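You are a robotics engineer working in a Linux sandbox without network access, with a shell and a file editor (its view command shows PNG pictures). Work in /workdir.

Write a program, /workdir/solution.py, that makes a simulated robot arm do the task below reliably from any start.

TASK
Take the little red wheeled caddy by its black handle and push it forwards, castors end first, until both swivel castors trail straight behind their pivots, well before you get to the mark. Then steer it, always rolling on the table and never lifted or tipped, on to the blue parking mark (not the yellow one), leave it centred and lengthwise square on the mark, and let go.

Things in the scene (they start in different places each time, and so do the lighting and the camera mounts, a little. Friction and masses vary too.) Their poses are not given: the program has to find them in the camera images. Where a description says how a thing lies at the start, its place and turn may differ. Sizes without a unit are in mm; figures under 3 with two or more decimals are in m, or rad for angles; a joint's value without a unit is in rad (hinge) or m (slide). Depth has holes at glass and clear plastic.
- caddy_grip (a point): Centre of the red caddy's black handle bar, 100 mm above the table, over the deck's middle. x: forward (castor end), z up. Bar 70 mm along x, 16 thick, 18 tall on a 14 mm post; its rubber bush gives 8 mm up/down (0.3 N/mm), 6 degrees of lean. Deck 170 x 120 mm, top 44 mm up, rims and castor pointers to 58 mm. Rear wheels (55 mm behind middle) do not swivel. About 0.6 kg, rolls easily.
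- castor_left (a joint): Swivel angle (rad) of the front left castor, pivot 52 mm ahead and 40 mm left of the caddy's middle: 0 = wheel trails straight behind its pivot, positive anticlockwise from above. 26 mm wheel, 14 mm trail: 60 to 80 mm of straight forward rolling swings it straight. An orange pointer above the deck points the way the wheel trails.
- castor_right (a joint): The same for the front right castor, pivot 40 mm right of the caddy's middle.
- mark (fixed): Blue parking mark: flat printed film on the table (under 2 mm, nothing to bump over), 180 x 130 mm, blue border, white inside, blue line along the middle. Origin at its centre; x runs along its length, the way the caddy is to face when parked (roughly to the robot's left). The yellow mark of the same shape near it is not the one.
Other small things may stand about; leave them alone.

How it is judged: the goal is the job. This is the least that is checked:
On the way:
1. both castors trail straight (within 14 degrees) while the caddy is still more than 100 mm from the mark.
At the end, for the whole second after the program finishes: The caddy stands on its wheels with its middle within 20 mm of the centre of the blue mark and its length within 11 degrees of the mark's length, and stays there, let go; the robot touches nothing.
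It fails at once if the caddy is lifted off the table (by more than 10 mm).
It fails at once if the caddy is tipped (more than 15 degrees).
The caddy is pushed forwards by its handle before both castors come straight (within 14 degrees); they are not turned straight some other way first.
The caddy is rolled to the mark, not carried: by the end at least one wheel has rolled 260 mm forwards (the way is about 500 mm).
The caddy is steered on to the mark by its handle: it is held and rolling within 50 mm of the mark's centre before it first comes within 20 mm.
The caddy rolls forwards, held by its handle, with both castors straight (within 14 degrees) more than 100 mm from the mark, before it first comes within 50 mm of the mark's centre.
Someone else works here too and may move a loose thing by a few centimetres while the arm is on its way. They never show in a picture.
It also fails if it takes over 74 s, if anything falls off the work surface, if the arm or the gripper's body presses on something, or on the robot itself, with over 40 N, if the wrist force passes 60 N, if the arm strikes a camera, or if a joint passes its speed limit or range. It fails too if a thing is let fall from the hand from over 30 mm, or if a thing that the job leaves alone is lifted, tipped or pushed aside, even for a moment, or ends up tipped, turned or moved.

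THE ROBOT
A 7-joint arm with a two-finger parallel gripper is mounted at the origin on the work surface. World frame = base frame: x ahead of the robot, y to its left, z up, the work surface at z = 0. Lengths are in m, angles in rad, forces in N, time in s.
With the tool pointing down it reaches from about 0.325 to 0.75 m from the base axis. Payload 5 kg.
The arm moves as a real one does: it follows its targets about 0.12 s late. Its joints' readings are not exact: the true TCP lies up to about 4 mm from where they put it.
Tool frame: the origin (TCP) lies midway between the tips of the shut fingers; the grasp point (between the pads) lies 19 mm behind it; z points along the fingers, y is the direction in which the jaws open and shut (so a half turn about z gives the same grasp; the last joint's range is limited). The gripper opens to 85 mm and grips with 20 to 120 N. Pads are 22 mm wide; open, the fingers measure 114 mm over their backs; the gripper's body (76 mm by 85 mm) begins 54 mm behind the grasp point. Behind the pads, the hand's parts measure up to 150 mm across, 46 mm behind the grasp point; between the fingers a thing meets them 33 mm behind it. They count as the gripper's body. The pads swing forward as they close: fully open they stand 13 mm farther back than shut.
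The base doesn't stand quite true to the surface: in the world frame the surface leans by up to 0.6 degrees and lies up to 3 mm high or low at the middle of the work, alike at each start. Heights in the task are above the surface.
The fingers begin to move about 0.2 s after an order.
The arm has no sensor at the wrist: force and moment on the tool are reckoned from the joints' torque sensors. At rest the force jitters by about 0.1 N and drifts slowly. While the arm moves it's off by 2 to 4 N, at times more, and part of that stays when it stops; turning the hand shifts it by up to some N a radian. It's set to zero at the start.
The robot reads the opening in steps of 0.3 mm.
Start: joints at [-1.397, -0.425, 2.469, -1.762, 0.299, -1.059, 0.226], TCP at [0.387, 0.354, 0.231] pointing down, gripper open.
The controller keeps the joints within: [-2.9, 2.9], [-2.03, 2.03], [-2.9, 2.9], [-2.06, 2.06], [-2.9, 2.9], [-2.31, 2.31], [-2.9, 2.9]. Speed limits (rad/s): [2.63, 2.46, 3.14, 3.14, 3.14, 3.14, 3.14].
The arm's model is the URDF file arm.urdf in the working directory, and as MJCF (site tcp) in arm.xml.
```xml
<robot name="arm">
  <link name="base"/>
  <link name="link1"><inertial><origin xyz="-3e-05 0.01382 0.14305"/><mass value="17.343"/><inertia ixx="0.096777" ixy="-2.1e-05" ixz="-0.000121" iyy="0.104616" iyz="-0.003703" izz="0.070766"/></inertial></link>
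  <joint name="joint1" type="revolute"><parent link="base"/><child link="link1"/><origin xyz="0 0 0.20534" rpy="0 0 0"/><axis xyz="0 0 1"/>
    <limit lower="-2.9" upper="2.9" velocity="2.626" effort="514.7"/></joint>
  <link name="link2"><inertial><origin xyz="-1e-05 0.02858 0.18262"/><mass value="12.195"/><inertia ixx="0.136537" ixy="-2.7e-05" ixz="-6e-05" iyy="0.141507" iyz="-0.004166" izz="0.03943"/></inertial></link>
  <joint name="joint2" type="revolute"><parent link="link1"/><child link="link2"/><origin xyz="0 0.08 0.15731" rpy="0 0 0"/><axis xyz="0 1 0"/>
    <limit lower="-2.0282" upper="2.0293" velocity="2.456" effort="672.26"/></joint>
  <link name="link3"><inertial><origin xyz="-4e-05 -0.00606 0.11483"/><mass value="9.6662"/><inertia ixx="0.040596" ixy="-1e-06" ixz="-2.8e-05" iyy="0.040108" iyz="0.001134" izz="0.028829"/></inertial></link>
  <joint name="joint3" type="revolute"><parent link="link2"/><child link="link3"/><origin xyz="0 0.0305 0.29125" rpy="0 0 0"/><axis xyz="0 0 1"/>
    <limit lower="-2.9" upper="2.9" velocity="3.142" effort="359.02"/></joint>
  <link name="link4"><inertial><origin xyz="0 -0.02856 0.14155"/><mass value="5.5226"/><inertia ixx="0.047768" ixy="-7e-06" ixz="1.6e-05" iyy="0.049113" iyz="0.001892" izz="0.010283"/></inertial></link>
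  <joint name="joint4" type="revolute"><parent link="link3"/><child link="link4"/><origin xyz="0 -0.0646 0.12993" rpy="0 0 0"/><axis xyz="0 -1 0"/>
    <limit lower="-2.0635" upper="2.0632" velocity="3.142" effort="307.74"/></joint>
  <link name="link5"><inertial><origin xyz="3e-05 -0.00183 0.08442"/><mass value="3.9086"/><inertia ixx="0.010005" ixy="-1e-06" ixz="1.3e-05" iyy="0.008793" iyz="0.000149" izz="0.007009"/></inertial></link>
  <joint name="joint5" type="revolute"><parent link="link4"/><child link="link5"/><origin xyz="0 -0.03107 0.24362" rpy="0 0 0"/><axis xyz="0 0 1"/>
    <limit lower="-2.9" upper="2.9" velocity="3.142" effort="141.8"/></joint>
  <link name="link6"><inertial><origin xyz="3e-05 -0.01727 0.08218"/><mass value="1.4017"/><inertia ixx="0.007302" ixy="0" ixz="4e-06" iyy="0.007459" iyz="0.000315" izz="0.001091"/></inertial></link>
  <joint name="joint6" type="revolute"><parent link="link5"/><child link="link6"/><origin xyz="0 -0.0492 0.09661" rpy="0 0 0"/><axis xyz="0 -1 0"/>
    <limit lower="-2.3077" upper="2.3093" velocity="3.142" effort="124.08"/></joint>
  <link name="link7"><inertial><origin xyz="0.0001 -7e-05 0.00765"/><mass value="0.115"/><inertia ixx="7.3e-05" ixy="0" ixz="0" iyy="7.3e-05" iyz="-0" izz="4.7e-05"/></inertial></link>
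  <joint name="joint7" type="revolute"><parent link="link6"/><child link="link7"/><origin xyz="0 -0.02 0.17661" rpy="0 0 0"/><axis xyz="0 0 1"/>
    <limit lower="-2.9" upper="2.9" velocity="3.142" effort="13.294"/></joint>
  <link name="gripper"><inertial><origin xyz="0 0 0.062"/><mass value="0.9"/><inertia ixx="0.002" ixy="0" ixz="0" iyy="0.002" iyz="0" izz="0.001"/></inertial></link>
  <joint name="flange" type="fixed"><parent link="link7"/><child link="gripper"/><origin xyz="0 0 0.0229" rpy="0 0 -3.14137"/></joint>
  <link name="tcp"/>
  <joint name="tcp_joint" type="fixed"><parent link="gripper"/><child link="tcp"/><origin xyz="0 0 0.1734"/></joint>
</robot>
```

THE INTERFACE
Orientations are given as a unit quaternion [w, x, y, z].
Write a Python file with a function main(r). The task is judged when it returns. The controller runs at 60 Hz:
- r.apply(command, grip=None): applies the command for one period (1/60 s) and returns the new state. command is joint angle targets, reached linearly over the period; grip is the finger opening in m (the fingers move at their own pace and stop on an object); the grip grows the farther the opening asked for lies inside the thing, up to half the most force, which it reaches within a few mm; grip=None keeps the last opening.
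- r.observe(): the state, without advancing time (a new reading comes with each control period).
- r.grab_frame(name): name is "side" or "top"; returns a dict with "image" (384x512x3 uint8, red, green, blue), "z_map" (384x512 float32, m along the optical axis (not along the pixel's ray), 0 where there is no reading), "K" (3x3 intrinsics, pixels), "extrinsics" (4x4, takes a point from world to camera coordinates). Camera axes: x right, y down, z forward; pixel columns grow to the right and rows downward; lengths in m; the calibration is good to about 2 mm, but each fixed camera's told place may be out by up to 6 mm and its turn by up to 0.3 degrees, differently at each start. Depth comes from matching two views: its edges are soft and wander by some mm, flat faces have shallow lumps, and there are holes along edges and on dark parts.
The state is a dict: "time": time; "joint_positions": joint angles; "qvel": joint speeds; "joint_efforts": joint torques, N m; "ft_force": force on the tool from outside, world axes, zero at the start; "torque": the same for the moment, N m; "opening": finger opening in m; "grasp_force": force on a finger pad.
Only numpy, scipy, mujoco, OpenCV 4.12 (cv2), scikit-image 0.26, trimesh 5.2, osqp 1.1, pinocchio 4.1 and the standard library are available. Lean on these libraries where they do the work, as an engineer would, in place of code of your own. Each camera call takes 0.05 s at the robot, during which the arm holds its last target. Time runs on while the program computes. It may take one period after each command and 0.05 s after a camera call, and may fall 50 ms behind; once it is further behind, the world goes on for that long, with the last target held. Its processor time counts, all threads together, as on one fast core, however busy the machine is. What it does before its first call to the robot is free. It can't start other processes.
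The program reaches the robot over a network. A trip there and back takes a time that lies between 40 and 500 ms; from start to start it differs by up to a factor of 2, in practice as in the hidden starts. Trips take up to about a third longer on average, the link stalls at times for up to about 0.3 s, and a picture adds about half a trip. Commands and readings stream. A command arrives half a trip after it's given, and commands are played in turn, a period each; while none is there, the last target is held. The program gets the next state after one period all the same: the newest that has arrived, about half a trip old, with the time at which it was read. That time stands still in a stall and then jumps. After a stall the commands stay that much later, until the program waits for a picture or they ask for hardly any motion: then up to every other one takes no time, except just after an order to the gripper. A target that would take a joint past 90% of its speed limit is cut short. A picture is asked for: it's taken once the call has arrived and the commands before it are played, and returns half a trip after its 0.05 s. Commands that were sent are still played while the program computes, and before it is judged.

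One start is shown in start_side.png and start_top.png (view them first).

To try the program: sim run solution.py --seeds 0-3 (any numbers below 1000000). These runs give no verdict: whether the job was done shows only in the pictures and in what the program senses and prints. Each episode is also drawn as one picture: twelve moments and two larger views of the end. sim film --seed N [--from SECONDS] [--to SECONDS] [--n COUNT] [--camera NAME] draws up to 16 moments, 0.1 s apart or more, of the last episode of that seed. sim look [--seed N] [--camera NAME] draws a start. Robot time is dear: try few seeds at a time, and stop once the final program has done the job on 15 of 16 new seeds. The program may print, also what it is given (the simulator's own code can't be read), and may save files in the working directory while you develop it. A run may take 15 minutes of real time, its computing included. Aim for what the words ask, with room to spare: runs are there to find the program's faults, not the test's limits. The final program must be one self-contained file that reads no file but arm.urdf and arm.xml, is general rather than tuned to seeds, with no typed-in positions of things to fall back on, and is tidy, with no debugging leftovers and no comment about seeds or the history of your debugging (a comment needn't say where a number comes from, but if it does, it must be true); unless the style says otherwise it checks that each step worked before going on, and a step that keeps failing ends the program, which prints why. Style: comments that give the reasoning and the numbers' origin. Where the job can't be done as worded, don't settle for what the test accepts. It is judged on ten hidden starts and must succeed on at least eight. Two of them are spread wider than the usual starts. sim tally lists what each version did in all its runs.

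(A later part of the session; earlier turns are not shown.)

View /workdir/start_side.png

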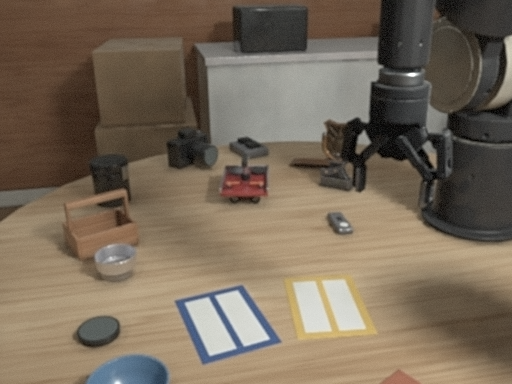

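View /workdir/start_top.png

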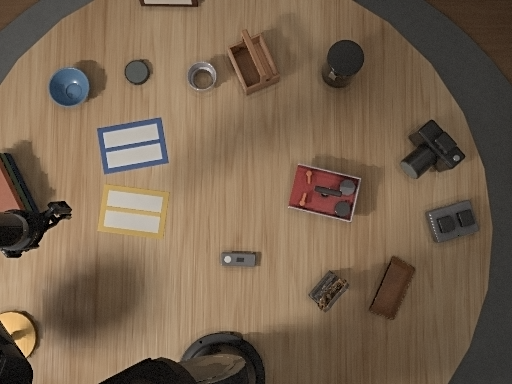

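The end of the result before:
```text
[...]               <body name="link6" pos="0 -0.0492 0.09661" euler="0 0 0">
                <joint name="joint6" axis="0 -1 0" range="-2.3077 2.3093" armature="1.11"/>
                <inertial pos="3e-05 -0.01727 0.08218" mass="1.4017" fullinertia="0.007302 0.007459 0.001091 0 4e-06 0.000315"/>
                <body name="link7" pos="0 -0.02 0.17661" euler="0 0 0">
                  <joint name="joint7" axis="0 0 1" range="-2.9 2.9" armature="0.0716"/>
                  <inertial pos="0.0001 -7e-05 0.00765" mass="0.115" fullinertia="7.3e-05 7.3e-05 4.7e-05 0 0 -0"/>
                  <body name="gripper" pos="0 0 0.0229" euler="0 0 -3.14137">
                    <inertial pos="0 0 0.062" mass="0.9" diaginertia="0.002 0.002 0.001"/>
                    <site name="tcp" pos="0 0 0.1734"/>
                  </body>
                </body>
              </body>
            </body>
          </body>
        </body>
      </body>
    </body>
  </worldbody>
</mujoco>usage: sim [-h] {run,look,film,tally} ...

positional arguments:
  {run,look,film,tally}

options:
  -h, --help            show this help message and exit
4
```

```bash
cd /workdir; sim run --help; sim look --help; sim film --help; mkdir -p data; cat > grab.py <<'E'
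import numpy as np, pickle, time, os
def main(r):
    s=r.observe(); print(s)
    d={}
    for n in ['top','side']:
        d[n]=[]
        for i in range(2):
            d[n].append(r.grab_frame(n)); print(n,r.observe()['time'])
    print(d['top'][0]['K'],d['top'][0]['extrinsics'],np.linalg.inv(d['top'][0]['extrinsics']),d['side'][0]['K'],np.linalg.inv(d['side'][0]['extrinsics']), d['top'][0].keys())
    pickle.dump(d,open('data/f%d.pkl'%int(time.time()*1000%1e9),'wb'))
E
sim run grab.py --seeds 0-5; ls data pics
```

```text
usage: sim run [-h] [--seeds SEEDS] [--film] program

positional arguments:
  program

options:
  -h, --help     show this help message and exit
  --seeds SEEDS
  --film
usage: sim look [-h] [--seed SEED] [--camera CAMERA]

options:
  -h, --help       show this help message and exit
  --seed SEED
  --camera CAMERA
usage: sim film [-h] [--seed SEED] [--from START] [--to STOP] [--n N]
                [--camera CAMERA]

options:
  -h, --help       show this help message and exit
  --seed SEED
  --from START
  --to STOP
  --n N
  --camera CAMERA
seed 0: ran (2.48 s)
  peaks (forces smoothed over 0.04 s; joint_speed as a share of its limit): {'wrist_N': 0.03, 'joint_speed': 0.0}
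  printed:
    {'time': 0.0, 'joint_positions': array([-1.39741737, -0.42534042,  2.46959134, -1.762336  ,  0.29894754,
           -1.05875332,  0.22584341]), 'qvel': array([-0.00139918, -0.0005006 , -0.00131805,  0.00027045,  0.00061266,
            0.00187018,  0.00011755]), 'joint_efforts': array([ 3.58716158e-02,  5.51747498e+01, -1.12732426e+01,  2.69583211e+01,
           -1.44758135e+00, -2.45994017e-02,  8.45058890e-03]), 'ft_force': array([0., 0., 0.]), 'torque': array([-0.00150987, -0.00097664, -0.00227108]), 'grasp_force': 0.0, 'opening': 0.085412}
    top 0.2083
    top 0.5083
    side 0.8083
    side 1.0917
    [[449.84624041   0.         254.55194939]
     [  0.         449.84624041 194.41581802]
     [  0.           0.           1.        ]] [[-0.00733855 -0.99995989 -0.00513535 -0.08715317]
     [-0.99589261  0.00777197 -0.09020811  0.50573547]
     [ 0.09024441  0.00445226 -0.9959097   1.17894588]
     [ 0.          0.          0.          1.        ]] [[-0.00733855 -0.99589261  0.09024441  0.39662536]
     [-0.99995989  0.00777197  0.00445226 -0.09632921]
     [-0.00513535 -0.09020811 -0.9959097   1.21929752]
     [ 0.          0.          0.          1.        ]] [[516.21144687   0.         259.89230098]
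     [  0.         516.21144687 184.77186953]
     [  0.           0.           1.        ]] [[-0.98462901  0.05366294 -0.16621074  0.69286613]
     [ 0.17418273  0.37191668 -0.91177758  0.95493799]
     [ 0.01288788 -0.92671369 -0.37554711  0.51153705]
     [ 0.          0.          0.          1.        ]] dict_keys(['image', 'z_map', 'K', 'extrinsics'])
seed 1: ran (2.22 s)
  peaks (forces smoothed over 0.04 s; joint_speed as a share of its limit): {'wrist_N': 0.03, 'joint_speed': 0.0}
  printed:
    {'time': 0.0, 'joint_positions': array([-1.39738945, -0.42531483,  2.4695524 , -1.76236379,  0.29895543,
           -1.05867946,  0.22578822]), 'qvel': array([-1.21364121e-03, -2.94021646e-05,  1.10264667e-03,  1.36807653e-03,
            7.71930468e-04,  9.07097410e-04,  4.81054502e-04]), 'joint_efforts': array([ 3.71011993e-02,  5.51838991e+01, -1.12688442e+01,  2.69692123e+01,
           -1.43943130e+00, -2.10854413e-02,  8.30733595e-03]), 'ft_force': array([0., 0., 0.]), 'torque': array([ 0.00224112, -0.00512759,  0.00151705]), 'grasp_force': 0.0, 'opening': 0.085412}
    top 0.175
    top 0.4
    side 0.6333
    side 0.8583
    [[449.84624041   0.         254.55194939]
     [  0.         449.84624041 194.41581802]
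     [  0.           0.           1.        ]] [[-0.02041747 -0.99975325 -0.0087498  -0.06763207]
     [-0.99488337  0.02118257 -0.09878448  0.50054546]
     [ 0.09894545  0.0066881  -0.99507038  1.19799441]
     [ 0.          0.          0.          1.        ]] [[-0.02041747 -0.99488337  0.09894545  0.37806739]
     [-0.99975325  0.02118257  0.0066881  -0.08623053]
     [-0.0087498  -0.09878448 -0.99507038  1.24094311]
     [ 0.          0.          0.          1.        ]] [[516.21144687   0.         259.89230098]
     [  0.         516.21144687 184.77186953]
     [  0.           0.           1.        ]] [[-0.98060878  0.09931811 -0.1689448   0.69195755]
     [ 0.19405278  0.37162101 -0.90787739  0.96949452]
     [-0.02738523 -0.92305674 -0.38368778  0.5271291 ]
     [ 0.          0.          0.          1.        ]] dict_keys(['image', 'z_map', 'K', 'extrinsics'])
seed 2: ran (2.48 s)
  peaks (forces smoothed over 0.04 s; joint_speed as a share of its limit): {'wrist_N': 0.03, 'joint_speed': 0.0}
  printed:
    {'time': 0.0, 'joint_positions': array([-1.39735186, -0.42531387,  2.46957036, -1.7623386 ,  0.29892505,
           -1.05865706,  0.22580683]), 'qvel': array([ 6.60542627e-04,  4.76830650e-04,  4.93103893e-04, -6.54544475e-04,
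            6.15302140e-04,  2.59700937e-04,  8.88507512e-05]), 'joint_efforts': array([ 3.57065594e-02,  5.51755011e+01, -1.12825185e+01,  2.69582213e+01,
           -1.44507481e+00, -2.39784538e-02, -1.44579230e-03]), 'ft_force': array([0., 0., 0.]), 'torque': array([ 0.00056442,  0.00294461, -0.00160375]), 'grasp_force': 0.0, 'opening': 0.085412}
    top 0.2083
    top 0.5083
    side 0.7917
    side 1.0917
    [[449.84624041   0.         254.55194939]
     [  0.         449.84624041 194.41581802]
     [  0.           0.           1.        ]] [[ 0.01198261 -0.9997485   0.01895689 -0.09811171]
     [-0.99544064 -0.01372079 -0.09439102  0.50435129]
     [ 0.09462739 -0.01773941 -0.9953547   1.20415203]
     [ 0.          0.          0.          1.        ]] [[ 0.01198261 -0.99544064  0.09462739  0.38928165]
     [-0.9997485  -0.01372079 -0.01773941 -0.06980599]
     [ 0.01895689 -0.09439102 -0.9953547   1.24802451]
     [ 0.          0.          0.          1.        ]] [[516.21144687   0.         259.89230098]
     [  0.         516.21144687 184.77186953]
     [  0.           0.           1.        ]] [[-9.86431123e-01  6.61717127e-02 -1.50249605e-01  6.88844536e-01]
     [ 1.64172888e-01  3.92284360e-01 -9.05074717e-01  9.72410311e-01]
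     [-9.49774057e-04 -9.17460781e-01 -3.97825103e-01  5.49328649e-01]
     [ 0.00000000e+00  0.00000000e+00  0.00000000e+00  1.00000000e+00]] dict_keys(['image', 'z_map', 'K', 'extrinsics'])
seed 3: ran (2.49 s)
  peaks (forces smoothed over 0.04 s; joint_speed as a share of its limit): {'wrist_N': 0.03, 'joint_speed': 0.0}
  printed:
    {'time': 0.0, 'joint_positions': array([-1.39737894, -0.4253189 ,  2.46954247, -1.76234178,  0.29899301,
           -1.05869417,  0.22581563]), 'qvel': array([-1.74948561e-06,  7.27241923e-04, -5.17648270e-04, -3.59129667e-04,
            5.97305203e-07, -8.27989536e-04, -7.66095330e-05]), 'joint_efforts': array([ 4.49954525e-02,  5.51794081e+01, -1.12777417e+01,  2.69498657e+01,
           -1.44531268e+00, -1.86679884e-02,  1.02168276e-02]), 'ft_force': array([0., 0., 0.]), 'torque': array([-0.00149156, -0.00207354, -0.00317081]), 'grasp_force': 0.0, 'opening': 0.085412}
    top 0.225
    top 0.5083
    side 0.8167
    side 1.1083
    [[449.84624041   0.         254.55194939]
     [  0.         449.84624041 194.41581802]
     [  0.           0.           1.        ]] [[ 0.02349167 -0.99959997 -0.01574947 -0.07560199]
     [-0.99759746 -0.02241179 -0.06555162  0.48220431]
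     [ 0.06517243  0.01725155 -0.99772488  1.21905921]
     [ 0.          0.          0.          1.        ]] [[ 0.02349167 -0.99759746  0.06517243  0.40337276]
     [-0.99959997 -0.02241179  0.01725155 -0.08579535]
     [-0.01574947 -0.06555162 -0.99772488  1.24670429]
     [ 0.          0.          0.          1.        ]] [[516.21144687   0.         259.89230098]
     [  0.         516.21144687 184.77186953]
     [  0.           0.           1.        ]] [[-0.98505038  0.05978116 -0.16156102  0.67240728]
     [ 0.17226257  0.34817246 -0.92146706  0.9787873 ]
     [ 0.00116473 -0.93552239 -0.35326547  0.51224947]
     [ 0.          0.          0.          1.        ]] dict_keys(['image', 'z_map', 'K', 'extrinsics'])
seed 4: ran (2.71 s)
  peaks (forces smoothed over 0.04 s; joint_speed as a share of its limit): {'wrist_N': 0.03, 'joint_speed': 0.0}
  printed:
    {'time': 0.0, 'joint_positions': array([-1.39738287, -0.42531365,  2.46956247, -1.76231939,  0.29896125,
           -1.05869608,  0.22575504]), 'qvel': array([-4.97229638e-04, -5.38563242e-04, -8.49750618e-04,  5.69680844e-04,
            4.87217854e-04, -3.10148076e-04, -7.98992394e-05]), 'joint_efforts': array([ 3.89899336e-02,  5.51680965e+01, -1.12810852e+01,  2.69598992e+01,
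           -1.44947479e+00, -1.19336271e-02, -3.66220162e-03]), 'ft_force': array([0., 0., 0.]), 'torque': array([ 0.00588952, -0.0042301 ,  0.00632467]), 'grasp_force': 0.0, 'opening': 0.085412}
    top 0.2667
    top 0.6083
    side 0.9667
    side 1.3
    [[449.84624041   0.         254.55194939]
     [  0.         449.84624041 194.41581802]
     [  0.           0.           1.        ]] [[ 0.01345473 -0.99961941 -0.02408348 -0.0737384 ]
     [-0.9944364  -0.01086061 -0.10477732  0.50754728]
     [ 0.10447588  0.02535924 -0.99420405  1.19748106]
     [ 0.          0.          0.          1.        ]] [[ 0.01345473 -0.9944364   0.10447588  0.38060772]
     [-0.99961941 -0.01086061  0.02535924 -0.09856527]
     [-0.02408348 -0.10477732 -0.99420405  1.24194409]
     [ 0.          0.          0.          1.        ]] [[516.21144687   0.         259.89230098]
     [  0.         516.21144687 184.77186953]
     [  0.           0.           1.        ]] [[-0.97636999  0.08243755 -0.19976407  0.70714518]
     [ 0.21609843  0.37997786 -0.89939885  0.94112329]
     [ 0.00176169 -0.92131476 -0.3888136   0.54136711]
     [ 0.          0.          0.          1.        ]] dict_keys(['image', 'z_map', 'K', 'extrinsics'])
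seed 5: ran (2.25 s)
  peaks (forces smoothed over 0.04 s; joint_speed as a share of its limit): {'wrist_N': 0.03, 'joint_speed': 0.0}
  printed:
    {'time': 0.0, 'joint_positions': array([-1.39737684, -0.42534326,  2.46955521, -1.76238436,  0.29896655,
           -1.05873116,  0.22574658]), 'qvel': array([-0.00075271, -0.00109983,  0.00011857,  0.00025067,  0.00055986,
           -0.00165623, -0.00081553]), 'joint_efforts': array([ 4.28060709e-02,  5.51658743e+01, -1.12726997e+01,  2.69456544e+01,
           -1.45112580e+00, -2.62506600e-02,  1.21842673e-02]), 'ft_force': array([0., 0., 0.]), 'torque': array([-0.00049773,  0.00133227,  0.00213564]), 'grasp_force': 0.0, 'opening': 0.085412}
    top 0.175
    top 0.4167
    side 0.65
    side 0.8833
    [[449.84624041   0.         254.55194939]
     [  0.         449.84624041 194.41581802]
     [  0.           0.           1.        ]] [[-0.01623127 -0.99981866  0.00995914 -0.08082939]
     [-0.99628621  0.01532996 -0.08472769  0.49390251]
     [ 0.08455965 -0.01129739 -0.99635437  1.19256509]
     [ 0.          0.          0.          1.        ]] [[-0.01623127 -0.99628621  0.08455965  0.38991341]
     [-0.99981866  0.01532996 -0.01129739 -0.07491336]
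     [ 0.00995914 -0.08472769 -0.99635437  1.23086965]
     [ 0.          0.          0.          1.        ]] [[516.21144687   0.         259.89230098]
     [  0.         516.21144687 184.77186953]
     [  0.           0.           1.        ]] [[-0.98254188  0.09635199 -0.15914692  0.67425528]
     [ 0.18346377  0.35990446 -0.9147731   0.96691362]
     [-0.03086252 -0.92800058 -0.3712983   0.53096305]
     [ 0.          0.          0.          1.        ]] dict_keys(['image', 'z_map', 'K', 'extrinsics'])
6 run
data:
f219485694.pkl
f219485988.pkl
f219486006.pkl
f219486221.pkl
f219492472.pkl
f219492736.pkl

pics:
```

```bash
cd /workdir; cat > v.py <<'E'
import pickle,glob,cv2,numpy as np
fs=sorted(glob.glob('data/f*.pkl'))
D=[pickle.load(open(f,'rb')) for f in fs]
def grid(ims,n): return np.vstack([np.hstack(ims[i:i+n]) for i in range(0,len(ims),n)])
cv2.imwrite('pics/tops.png',grid([d['top'][0]['image'][...,::-1] for d in D],3))
cv2.imwrite('pics/sides.png',grid([d['side'][0]['image'][...,::-1] for d in D],3))
def cloud(f):
    K=f['K'];T=np.linalg.inv(f['extrinsics']);v,u=np.mgrid[:384,:512];z=f['z_map']
    P=np.stack([(u-K[0,2])/K[0,0]*z,(v-K[1,2])/K[1,1]*z,z],-1)@T[:3,:3].T+T[:3,3];P[z==0]=np.nan;return P
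ims=[];hs=[]
for d in D:
    f=d['top'][0];im=f['image'].astype(int);P=cloud(f)
    m=((im[...,0]>1.8*im[...,1])&(im[...,0]>80)&(im[...,2]>.9*im[...,1])&(abs(P[...,2]-.044)<.015)).astype(np.uint8)
    n,l,st,c=cv2.connectedComponentsWithStats(cv2.dilate(m,np.ones((5,5))));k=1+st[1:,4].argmax();u,v=c[k].astype(int)
    print(np.nanmedian(P[l==k],0))
    ims.append(cv2.resize(f['image'][v-50:v+50,u-50:u+50,::-1],None,fx=5,fy=5,interpolation=cv2.INTER_CUBIC))
    h=np.nan_to_num(P[v-50:v+50,u-50:u+50,2],nan=-1);c=cv2.applyColorMap(np.clip((h+.01)/.13*255,0,255).astype(np.uint8),cv2.COLORMAP_TURBO);c[h==-1]=0
    hs.append(cv2.resize(c,None,fx=5,fy=5,interpolation=cv2.INTER_NEAREST))
cv2.imwrite('pics/crop.png',grid(ims,3));cv2.imwrite('pics/h.png',grid(hs,3))
E
python3 v.py
```

View /workdir/pics/tops.png

View /workdir/pics/sides.png

View /workdir/pics/crop.png

View /workdir/pics/h.png

```text
[ 0.54499902 -0.30831664  0.03797217]
[ 0.54325551 -0.17661549  0.0458656 ]
[ 0.52949294 -0.3794418   0.04697164]
[ 0.49473133 -0.37457624  0.04093089]
[ 0.58579341 -0.3083645   0.03819278]
[ 0.53559945 -0.15732693  0.04145612]
```

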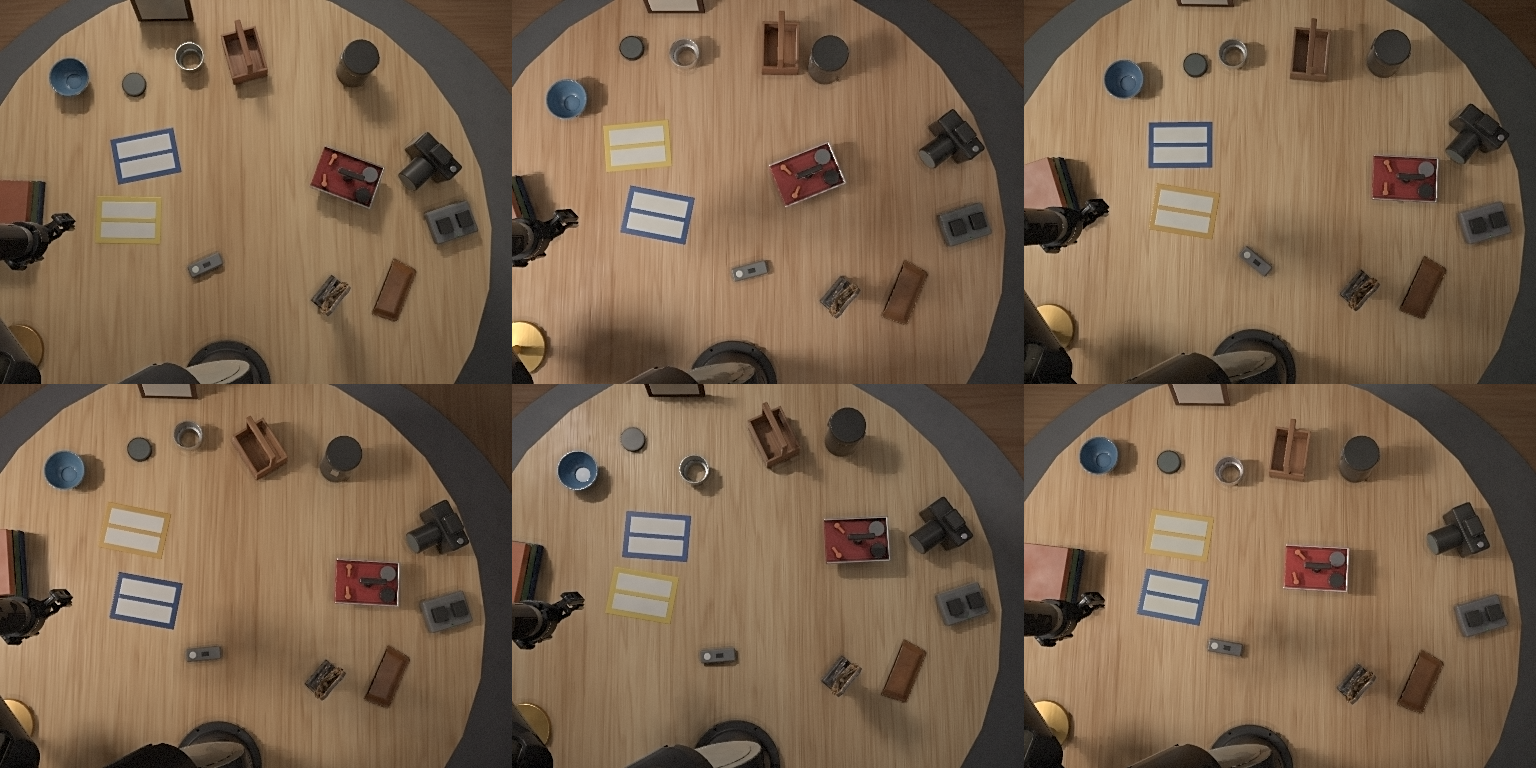

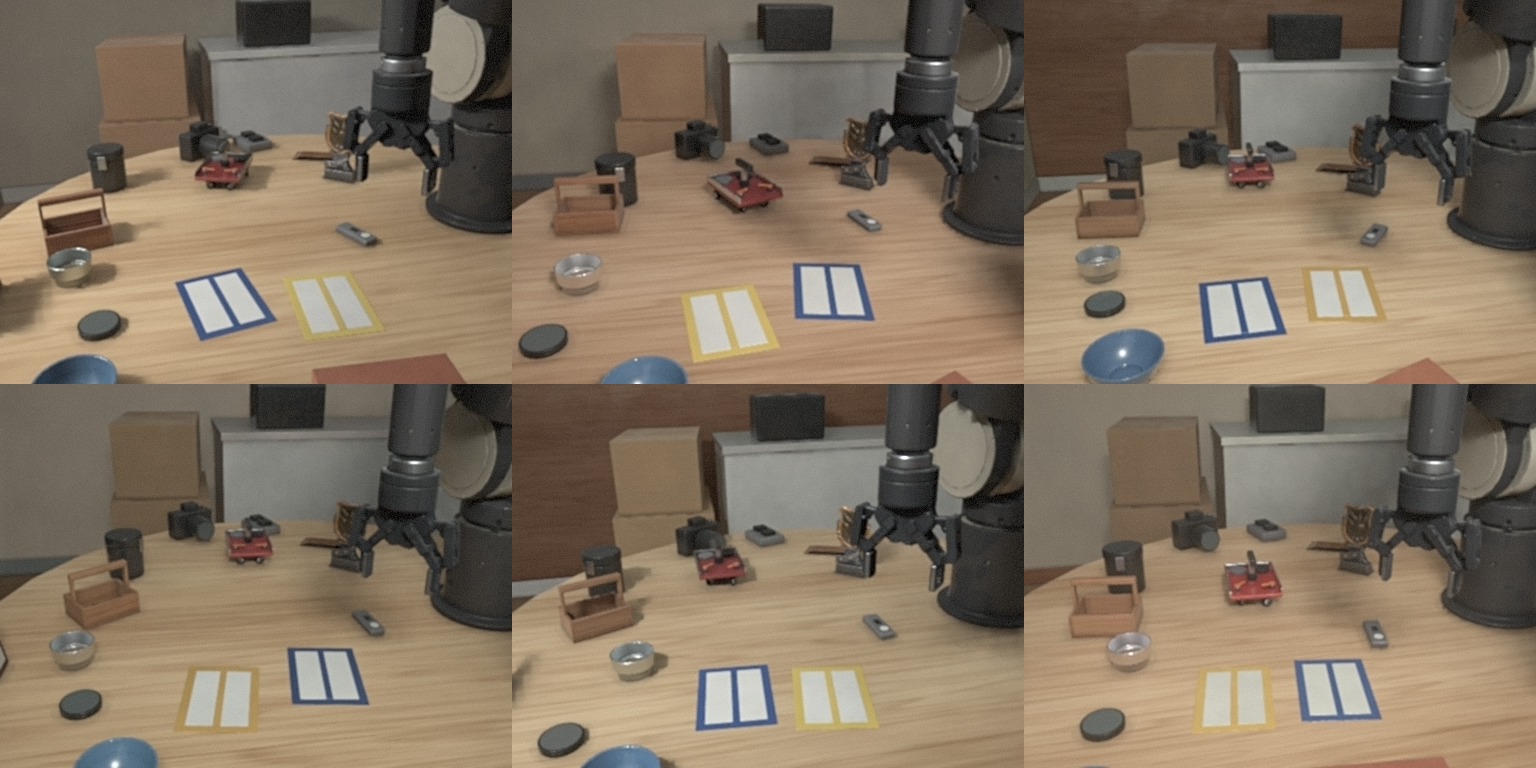

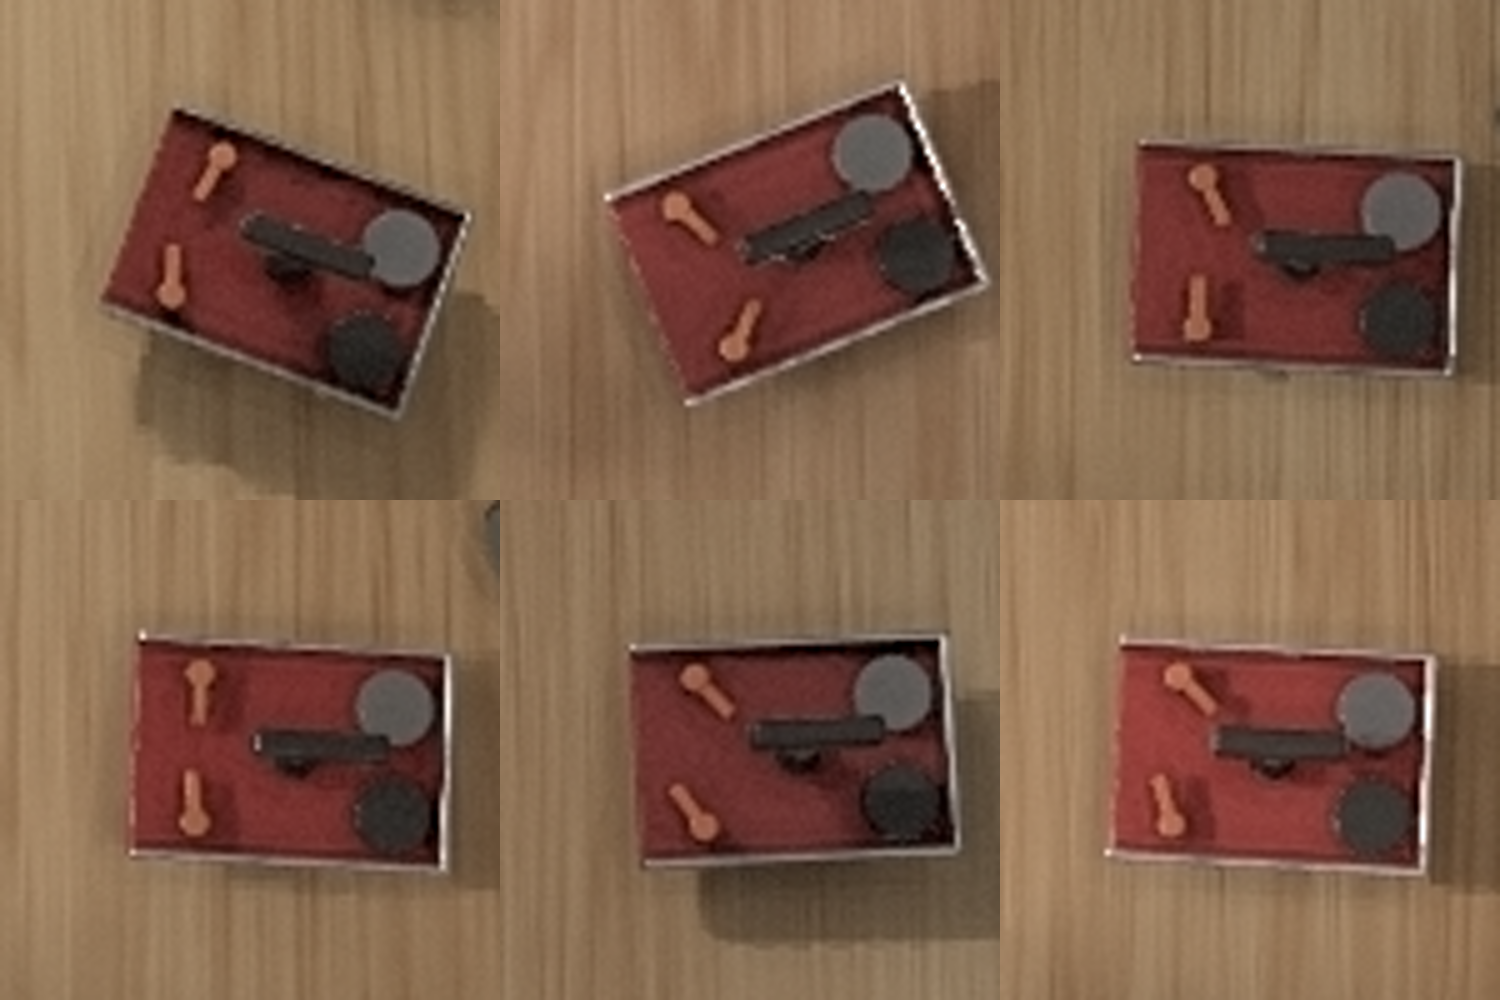

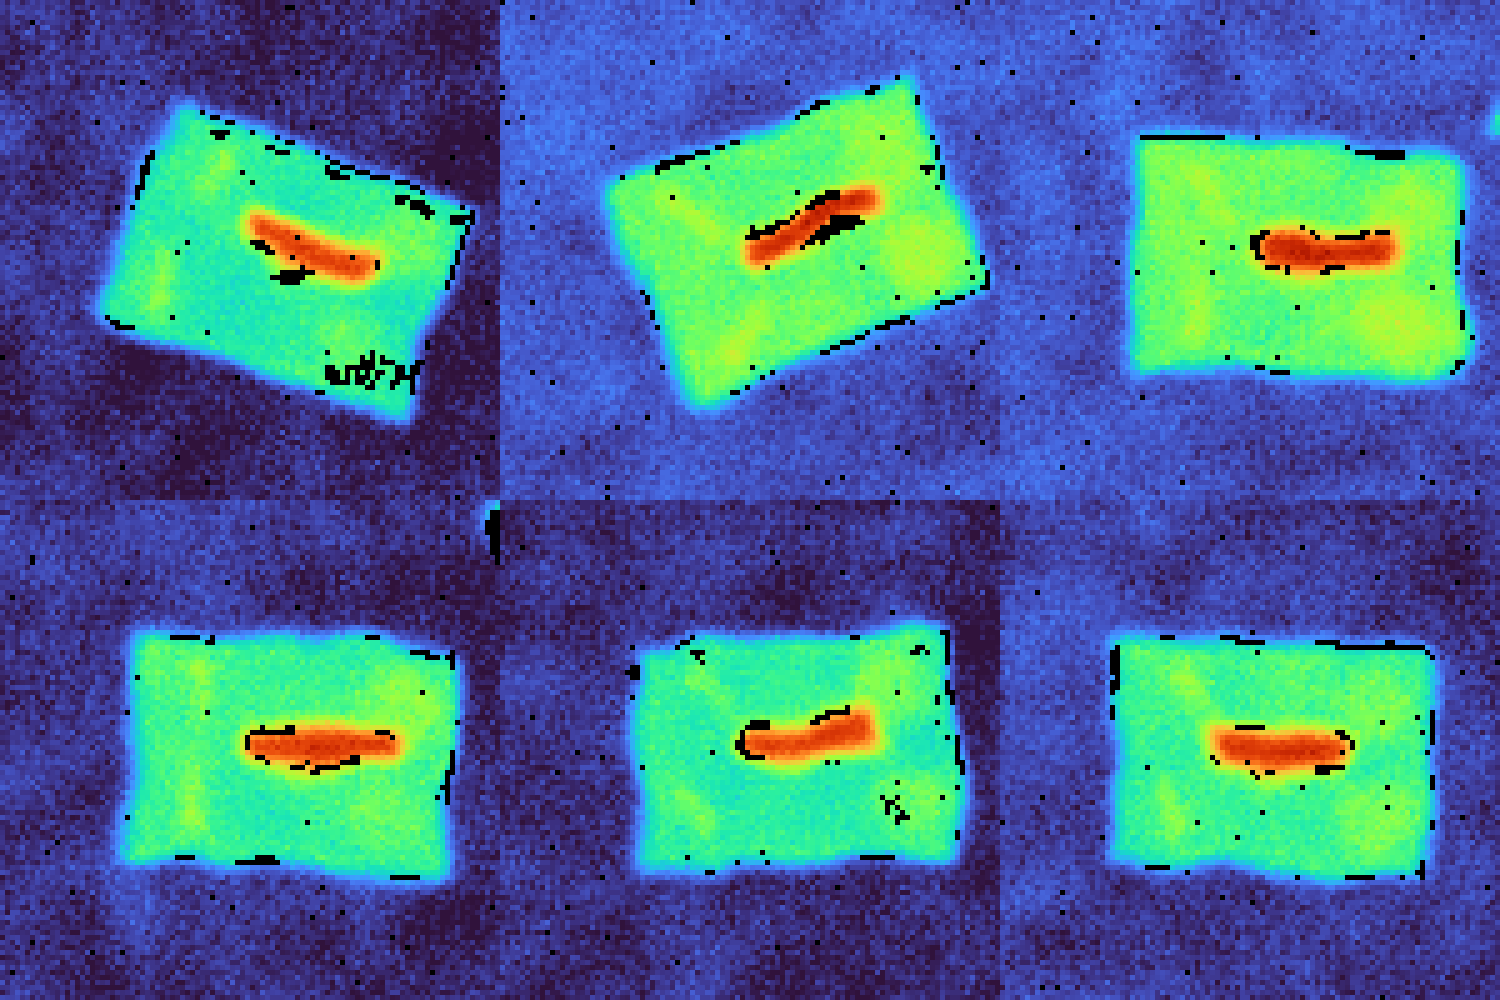

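```bash
cd /workdir; cat > v2.py <<'E'
exec(open('v.py').read().split('ims=[]')[0])
for d in D:
  for n in ['top','side']:
    P=cloud(d[n][0]).reshape(-1,3);P=P[np.isfinite(P[:,2])];P=P[(abs(P[:,2])<.03)&(P[:,0]>.25)&(P[:,0]<.8)&(abs(P[:,1])<.45)]
    A=np.c_[P[:,0]-.52,P[:,1],np.ones(len(P))];k=np.ones(len(P),bool)
    for t in [.01,.006,.004,.004]:
        c=np.linalg.lstsq(A[k],P[k,2],rcond=None)[0];k=abs(A@c-P[:,2])<t
    print(n,np.degrees(c[:2]).round(2),(c[2]*1e3).round(1),(A@c-P[:,2])[k].std().round(4),end=' | ')
  print()
ims=[];hs=[];rs=[]
for d in D:
    f=d['top'][0];P=cloud(f);h=np.nan_to_num(P[...,2],nan=-1);h0=np.median(h[150:250,200:300]);c=cv2.applyColorMap(np.clip((h-h0+.01)/.04*255,0,255).astype(np.uint8),cv2.COLORMAP_TURBO);c[h==-1]=0;hs.append(c)
    im=f['image'].astype(float)+1;r=(im[...,0]-im[...,1])/(im[...,0]+im[...,1]);g=(im[...,1]-im[...,2])/(im[...,2]+im[...,1])
    rs.append(np.clip(np.dstack([-g*600,g*600,r*500]),0,255).astype(np.uint8))
    f=d['side'][0];im=f['image'].astype(int);P=cloud(f)
    m=((im[...,0]>1.6*im[...,1])&(im[...,0]>80)&(im[...,2]>.9*im[...,1])&(abs(P[...,2]-.044)<.015)&(P[...,1]<0)).astype(np.uint8)
    n,l,st,c=cv2.connectedComponentsWithStats(cv2.dilate(m,np.ones((5,5))));k=1+st[1:,4].argmax();u,v=c[k].astype(int)
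    ims.append(cv2.resize(f['image'][v-40:v+30,u-42:u+42,::-1],None,fx=6,fy=6,interpolation=cv2.INTER_CUBIC))
cv2.imwrite('pics/crop.png',grid(ims,3));cv2.imwrite('pics/h.png',grid(hs,3));cv2.imwrite('pics/r.png',grid(rs,3))
import mujoco
m=mujoco.MjModel.from_xml_path('arm.xml');dd=mujoco.MjData(m)
q0=np.array([-1.397,-0.425,2.469,-1.762,0.299,-1.059,0.226]);q1=np.array([-.5,.6,0,-1.5,0,-1.04,0])
np.set_printoptions(precision=3,suppress=True)
for s in np.linspace(0,1,9):
    dd.qpos[:]=q0+(q1-q0)*s;mujoco.mj_kinematics(m,dd);print(dd.site_xpos[0],dd.site_xmat[0].reshape(3,3).T.ravel(),dd.xpos[4],dd.xpos[6])
E
python3 v2.py
```

View /workdir/pics/crop.png

View /workdir/pics/h.png

View /workdir/pics/r.png

```text
top [0.28 0.63] -2.6 0.002 | side [0.36 0.31] -4.3 0.0018 | 
top [0.39 0.51] 3.6 0.0021 | side [0.12 0.46] -5.6 0.0018 | 
top [0.42 0.23] 3.5 0.0021 | side [0.48 0.08] 3.9 0.0018 | 
top [0.51 0.41] -1.2 0.0021 | side [0.64 0.44] -8.0 0.0018 | 
top [0.33 0.48] -3.4 0.0021 | side [0.46 0.54] -1.6 0.0019 | 
top [0.32 0.53] -1.4 0.0021 | side [0.2  0.42] -5.5 0.0018 | 
[0.387 0.354 0.231] [ 0.738  0.675 -0.     0.675 -0.738  0.     0.    -0.    -1.   ] [0.135 0.163 0.763] [0.371 0.366 0.604]
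[0.466 0.333 0.317] [ 0.804  0.563  0.192  0.58  -0.814 -0.041  0.133  0.144 -0.981] [0.12  0.11  0.781] [0.401 0.293 0.683]
[0.53  0.276 0.381] [ 0.854  0.407  0.323  0.462 -0.879 -0.115  0.238  0.248 -0.939] [0.115 0.059 0.788] [0.429 0.2   0.733]
[0.58  0.192 0.41 ] [ 0.895  0.227  0.385  0.321 -0.925 -0.201  0.31   0.303 -0.901] [0.118 0.012 0.786] [0.455 0.097 0.749]
[0.61  0.092 0.398] [ 0.925  0.044  0.377  0.157 -0.949 -0.274  0.346  0.313 -0.885] [ 0.129 -0.027  0.777] [ 0.475 -0.006  0.733]
[ 0.614 -0.013  0.351] [ 0.941 -0.124  0.314 -0.023 -0.952 -0.307  0.337  0.281 -0.898] [ 0.147 -0.056  0.763] [ 0.487 -0.099  0.691]
[ 0.586 -0.115  0.281] [ 0.939 -0.268  0.216 -0.204 -0.939 -0.278  0.277  0.217 -0.936] [ 0.171 -0.074  0.747] [ 0.486 -0.177  0.636]
[ 0.527 -0.212  0.212] [ 0.917 -0.386  0.105 -0.365 -0.915 -0.175  0.163  0.122 -0.979] [ 0.199 -0.08   0.729] [ 0.473 -0.239  0.58 ]
[ 0.441 -0.303  0.166] [ 0.877 -0.48   0.002 -0.48  -0.877 -0.     0.001 -0.001 -1.   ] [ 0.231 -0.074  0.71 ] [ 0.45  -0.285  0.539]
```

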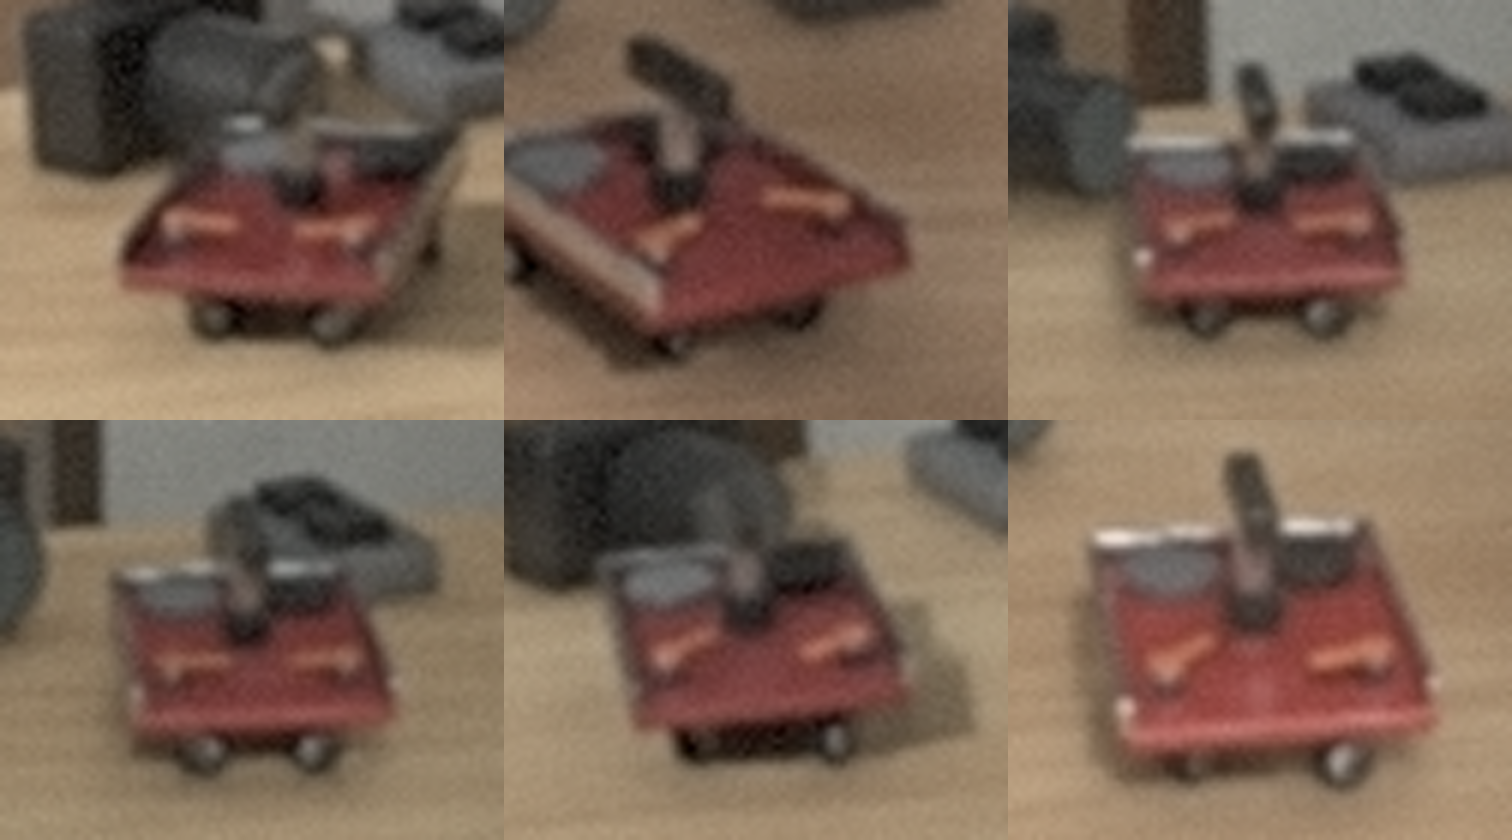

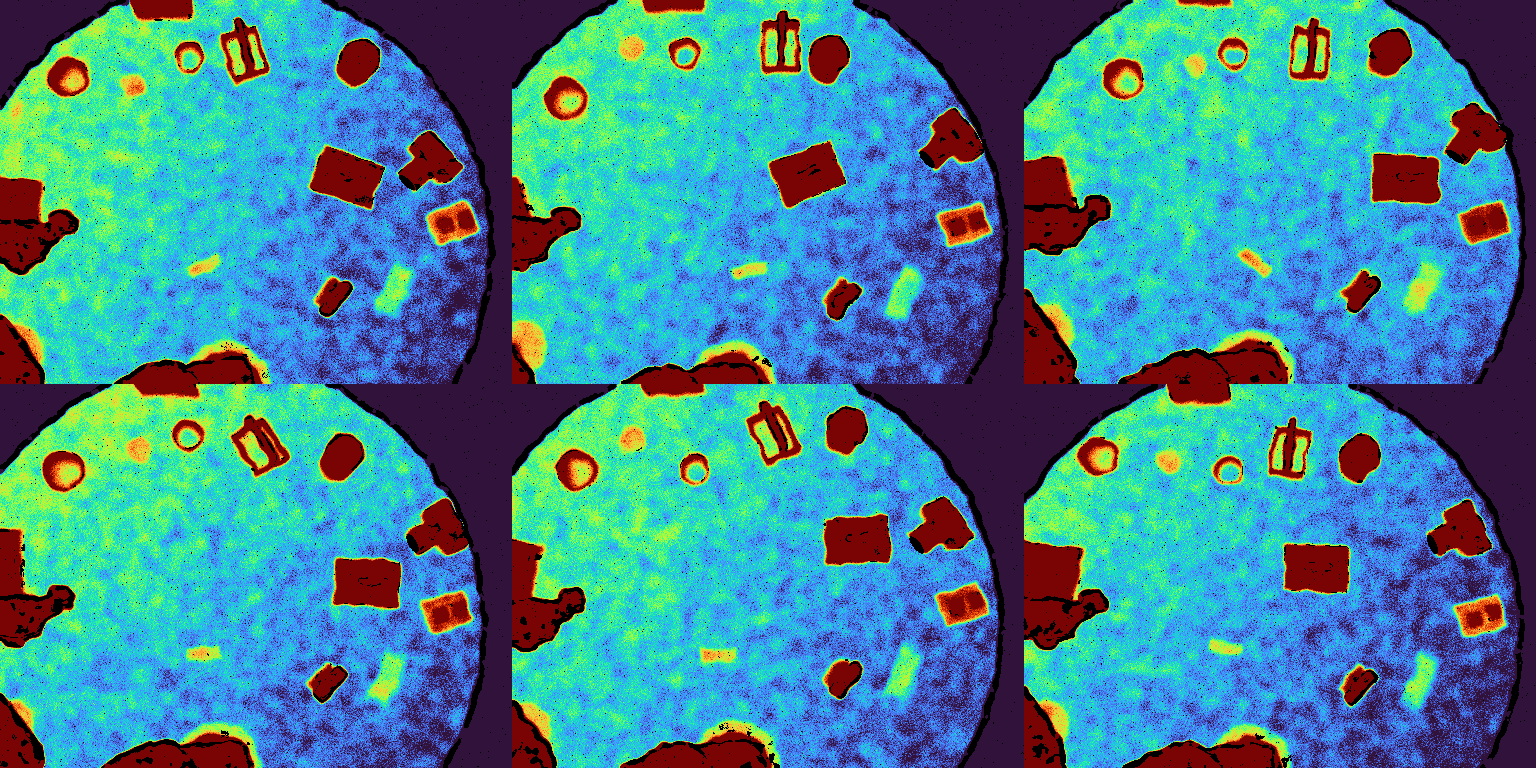

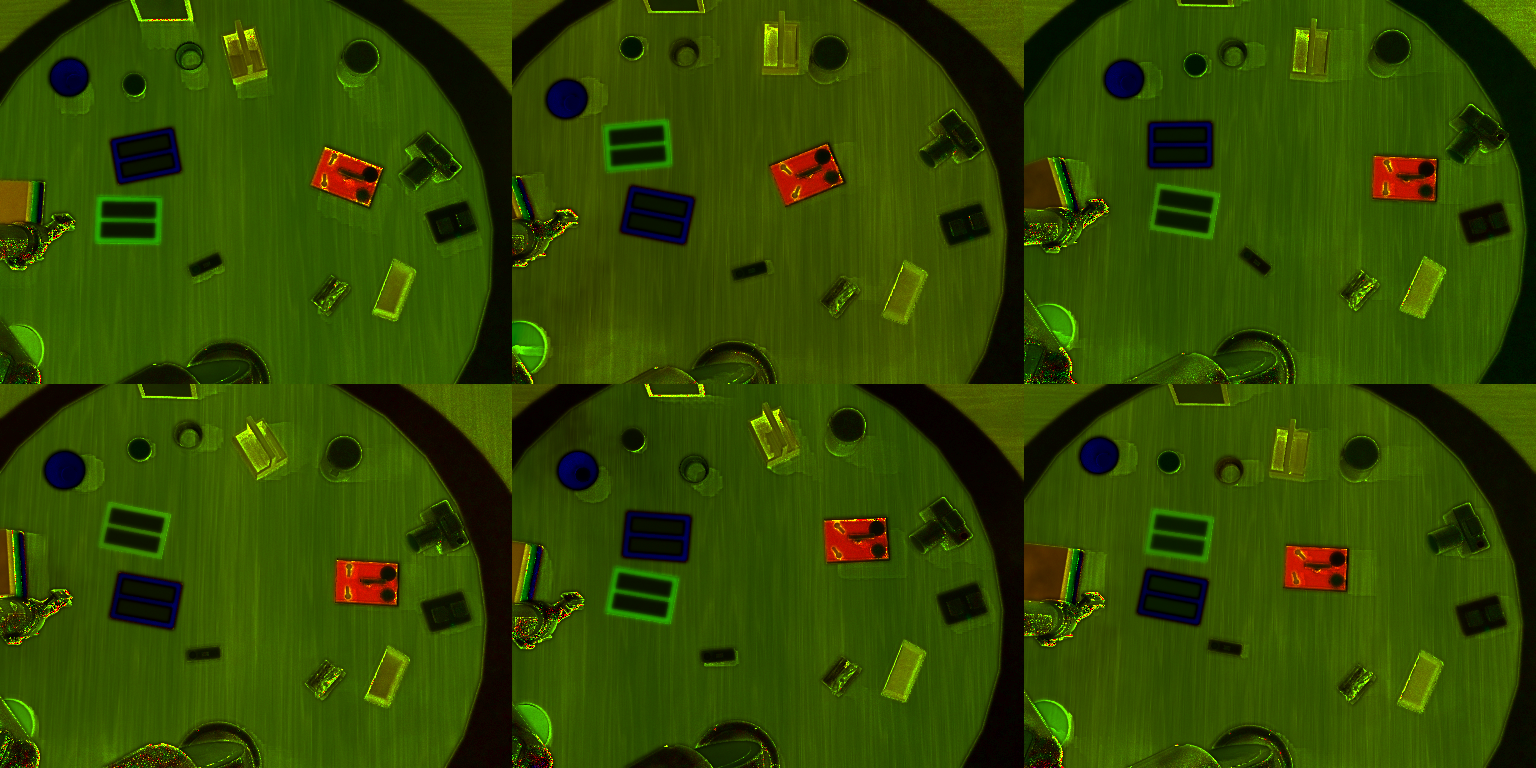

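```bash
cd /workdir; cat > ex.py <<'E'
import numpy as np, pickle, time, mujoco, cv2
from scipy.spatial.transform import Rotation as Ro
m=mujoco.MjModel.from_xml_path('arm.xml');d=mujoco.MjData(m)
def ik(p,yaw,q,j3):
    q=q.copy();q[2]=j3;c,s=np.cos(yaw),np.sin(yaw);R=np.array([[c,s,0],[s,-c,0],[0,0,-1]]);J=np.zeros((6,7));I=[0,1,3,4,5,6]
    for i in range(60):
        d.qpos[:]=q;mujoco.mj_kinematics(m,d);mujoco.mj_comPos(m,d)
        e=np.r_[p-d.site_xpos[0],Ro.from_matrix(R@d.site_xmat[0].reshape(3,3).T).as_rotvec()]
        if abs(e).max()<1e-6:break
        mujoco.mj_jacSite(m,d,J[:3],J[3:],0);dq=np.linalg.solve(J[:,I],e);q[I]+=dq/max(1,abs(dq).max()/.3)
    return q
def cloud(f):
    K=f['K'];T=np.linalg.inv(f['extrinsics']);v,u=np.mgrid[:384,:512];z=f['z_map']
    P=np.stack([(u-K[0,2])/K[0,0]*z,(v-K[1,2])/K[1,1]*z,z],-1)@T[:3,:3].T+T[:3,3];P[z==0]=np.nan;return P
def find(f):
    im=f['image'].astype(float)+1;P=cloud(f);r=(im[...,0]-im[...,1])/(im[...,0]+im[...,1])-(im[...,1]-im[...,2])/(im[...,2]+im[...,1])
    k=((r>.2)&(abs(P[...,2]-.044)<.03)).astype(np.uint8);n,l,st,c=cv2.connectedComponentsWithStats(k);v,u=np.nonzero(l==1+st[1:,4].argmax())
    T=np.linalg.inv(f['extrinsics']);ray=np.c_[u,v,np.ones(len(u))]@np.linalg.inv(f['K']).T@T[:3,:3].T;X=T[:3,3]+ray*((.052-T[2,3])/ray[:,2:])
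    c,(w,h),a=cv2.minAreaRect(X[:,:2].astype(np.float32));a=np.radians(a+(90 if w<h else 0))%np.pi;print(c,w,h,np.degrees(a));return np.array(c),a
def main(r):
    q=r.observe()['joint_positions'].copy();out=[];log=[]
    def go(qs,g=None):
        nonlocal q
        for x in qs:s=r.apply(x,g);log.append((x,s));q=x
    def sm(T):t=np.linspace(0,1,int(T*60))[1:];return t**3*(10-15*t+6*t*t)
    def snap(n):
        go([q]*20);out.append((n,r.grab_frame('top'),r.grab_frame('side'),r.observe()));s=r.observe();print(n,s['time'],q.round(2),s['ft_force'].round(2),s['torque'].round(2),s['opening'],s['grasp_force'])
    def lin(p0,p1,y0,y1,a,b,T):
        qs=[];x=q
        for t in sm(T):x=ik(p0+(p1-p0)*t,y0+(y1-y0)*t,x,a+(b-a)*t);qs.append(x)
        go(qs)
    snap('start');c,a=find(out[-1][1]);y=a-np.pi
    H=np.r_[c,.17];q1=ik(H,y,np.array([-.5,.6,0,-1.5,0,-1.04,1.2]),0)
    go([q+(q1-q)*t for t in sm(3)]);snap('hover0')
    lin(H,H,y,y,0,.7,1.5);snap('hover+');lin(H,H,y,y,.7,-.7,2.5);snap('hover-');lin(H,H,y,y,-.7,.7,2.5);snap('hover+')
    c,a=find(out[-1][1]);
    pickle.dump((out,log),open('data/ex.pkl','wb'))
E
sim run ex.py --seeds 0
cat > v3.py <<'E'
import pickle,cv2,numpy as np
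out,log=pickle.load(open('data/ex.pkl','rb'))
cv2.imwrite('pics/a.png',np.vstack([np.hstack([o[k]['image'][...,::-1] for o in out[1:4]]) for k in (1,2)]))
E
python3 v3.py
```

View /workdir/pics/a.png

```text
seed 0: ran (15.42 s)
  peaks (forces smoothed over 0.04 s; joint_speed as a share of its limit): {'wrist_N': 1.15, 'joint_speed': 0.49}
  printed:
    start 0.8667 [-1.4  -0.43  2.47 -1.76  0.3  -1.06  0.23] [ 0.03 -0.21 -0.16] [-0.03 -0.    0.01] 0.085412 0.0
    (0.5560897588729858, -0.19561924040317535) 0.10979252308607101 0.16215923428535461 111.37799263000488
    hover0 4.775 [-0.25  0.71  0.   -1.27 -0.   -1.15  0.95] [ 2.11 -6.74 -1.17] [-1.12 -0.32 -0.33] 0.085412 0.0
    hover+ 7.2 [-0.7   0.58  0.7  -1.55 -0.4  -1.15  1.28] [ 2.05 -4.81 -1.32] [-0.84 -0.29 -0.25] 0.085412 0.0
    hover- 10.6167 [ 0.02  1.01 -0.7  -1.03  0.61 -1.29  0.61] [ 2.83 -7.77  0.91] [-1.33 -0.53 -0.38] 0.085412 0.0
    hover+ 14.0417 [-0.7   0.58  0.7  -1.55 -0.4  -1.15  1.28] [ 1.18 -6.37 -0.17] [-1.1  -0.2  -0.33] 0.085412 0.0
    (0.5691007971763611, -0.27336084842681885) 0.005230162758380175 0.007960399612784386 178.7710418701172
seed 0 drawn, picture: /workdir/pics/film_7_0.png
1 run
```

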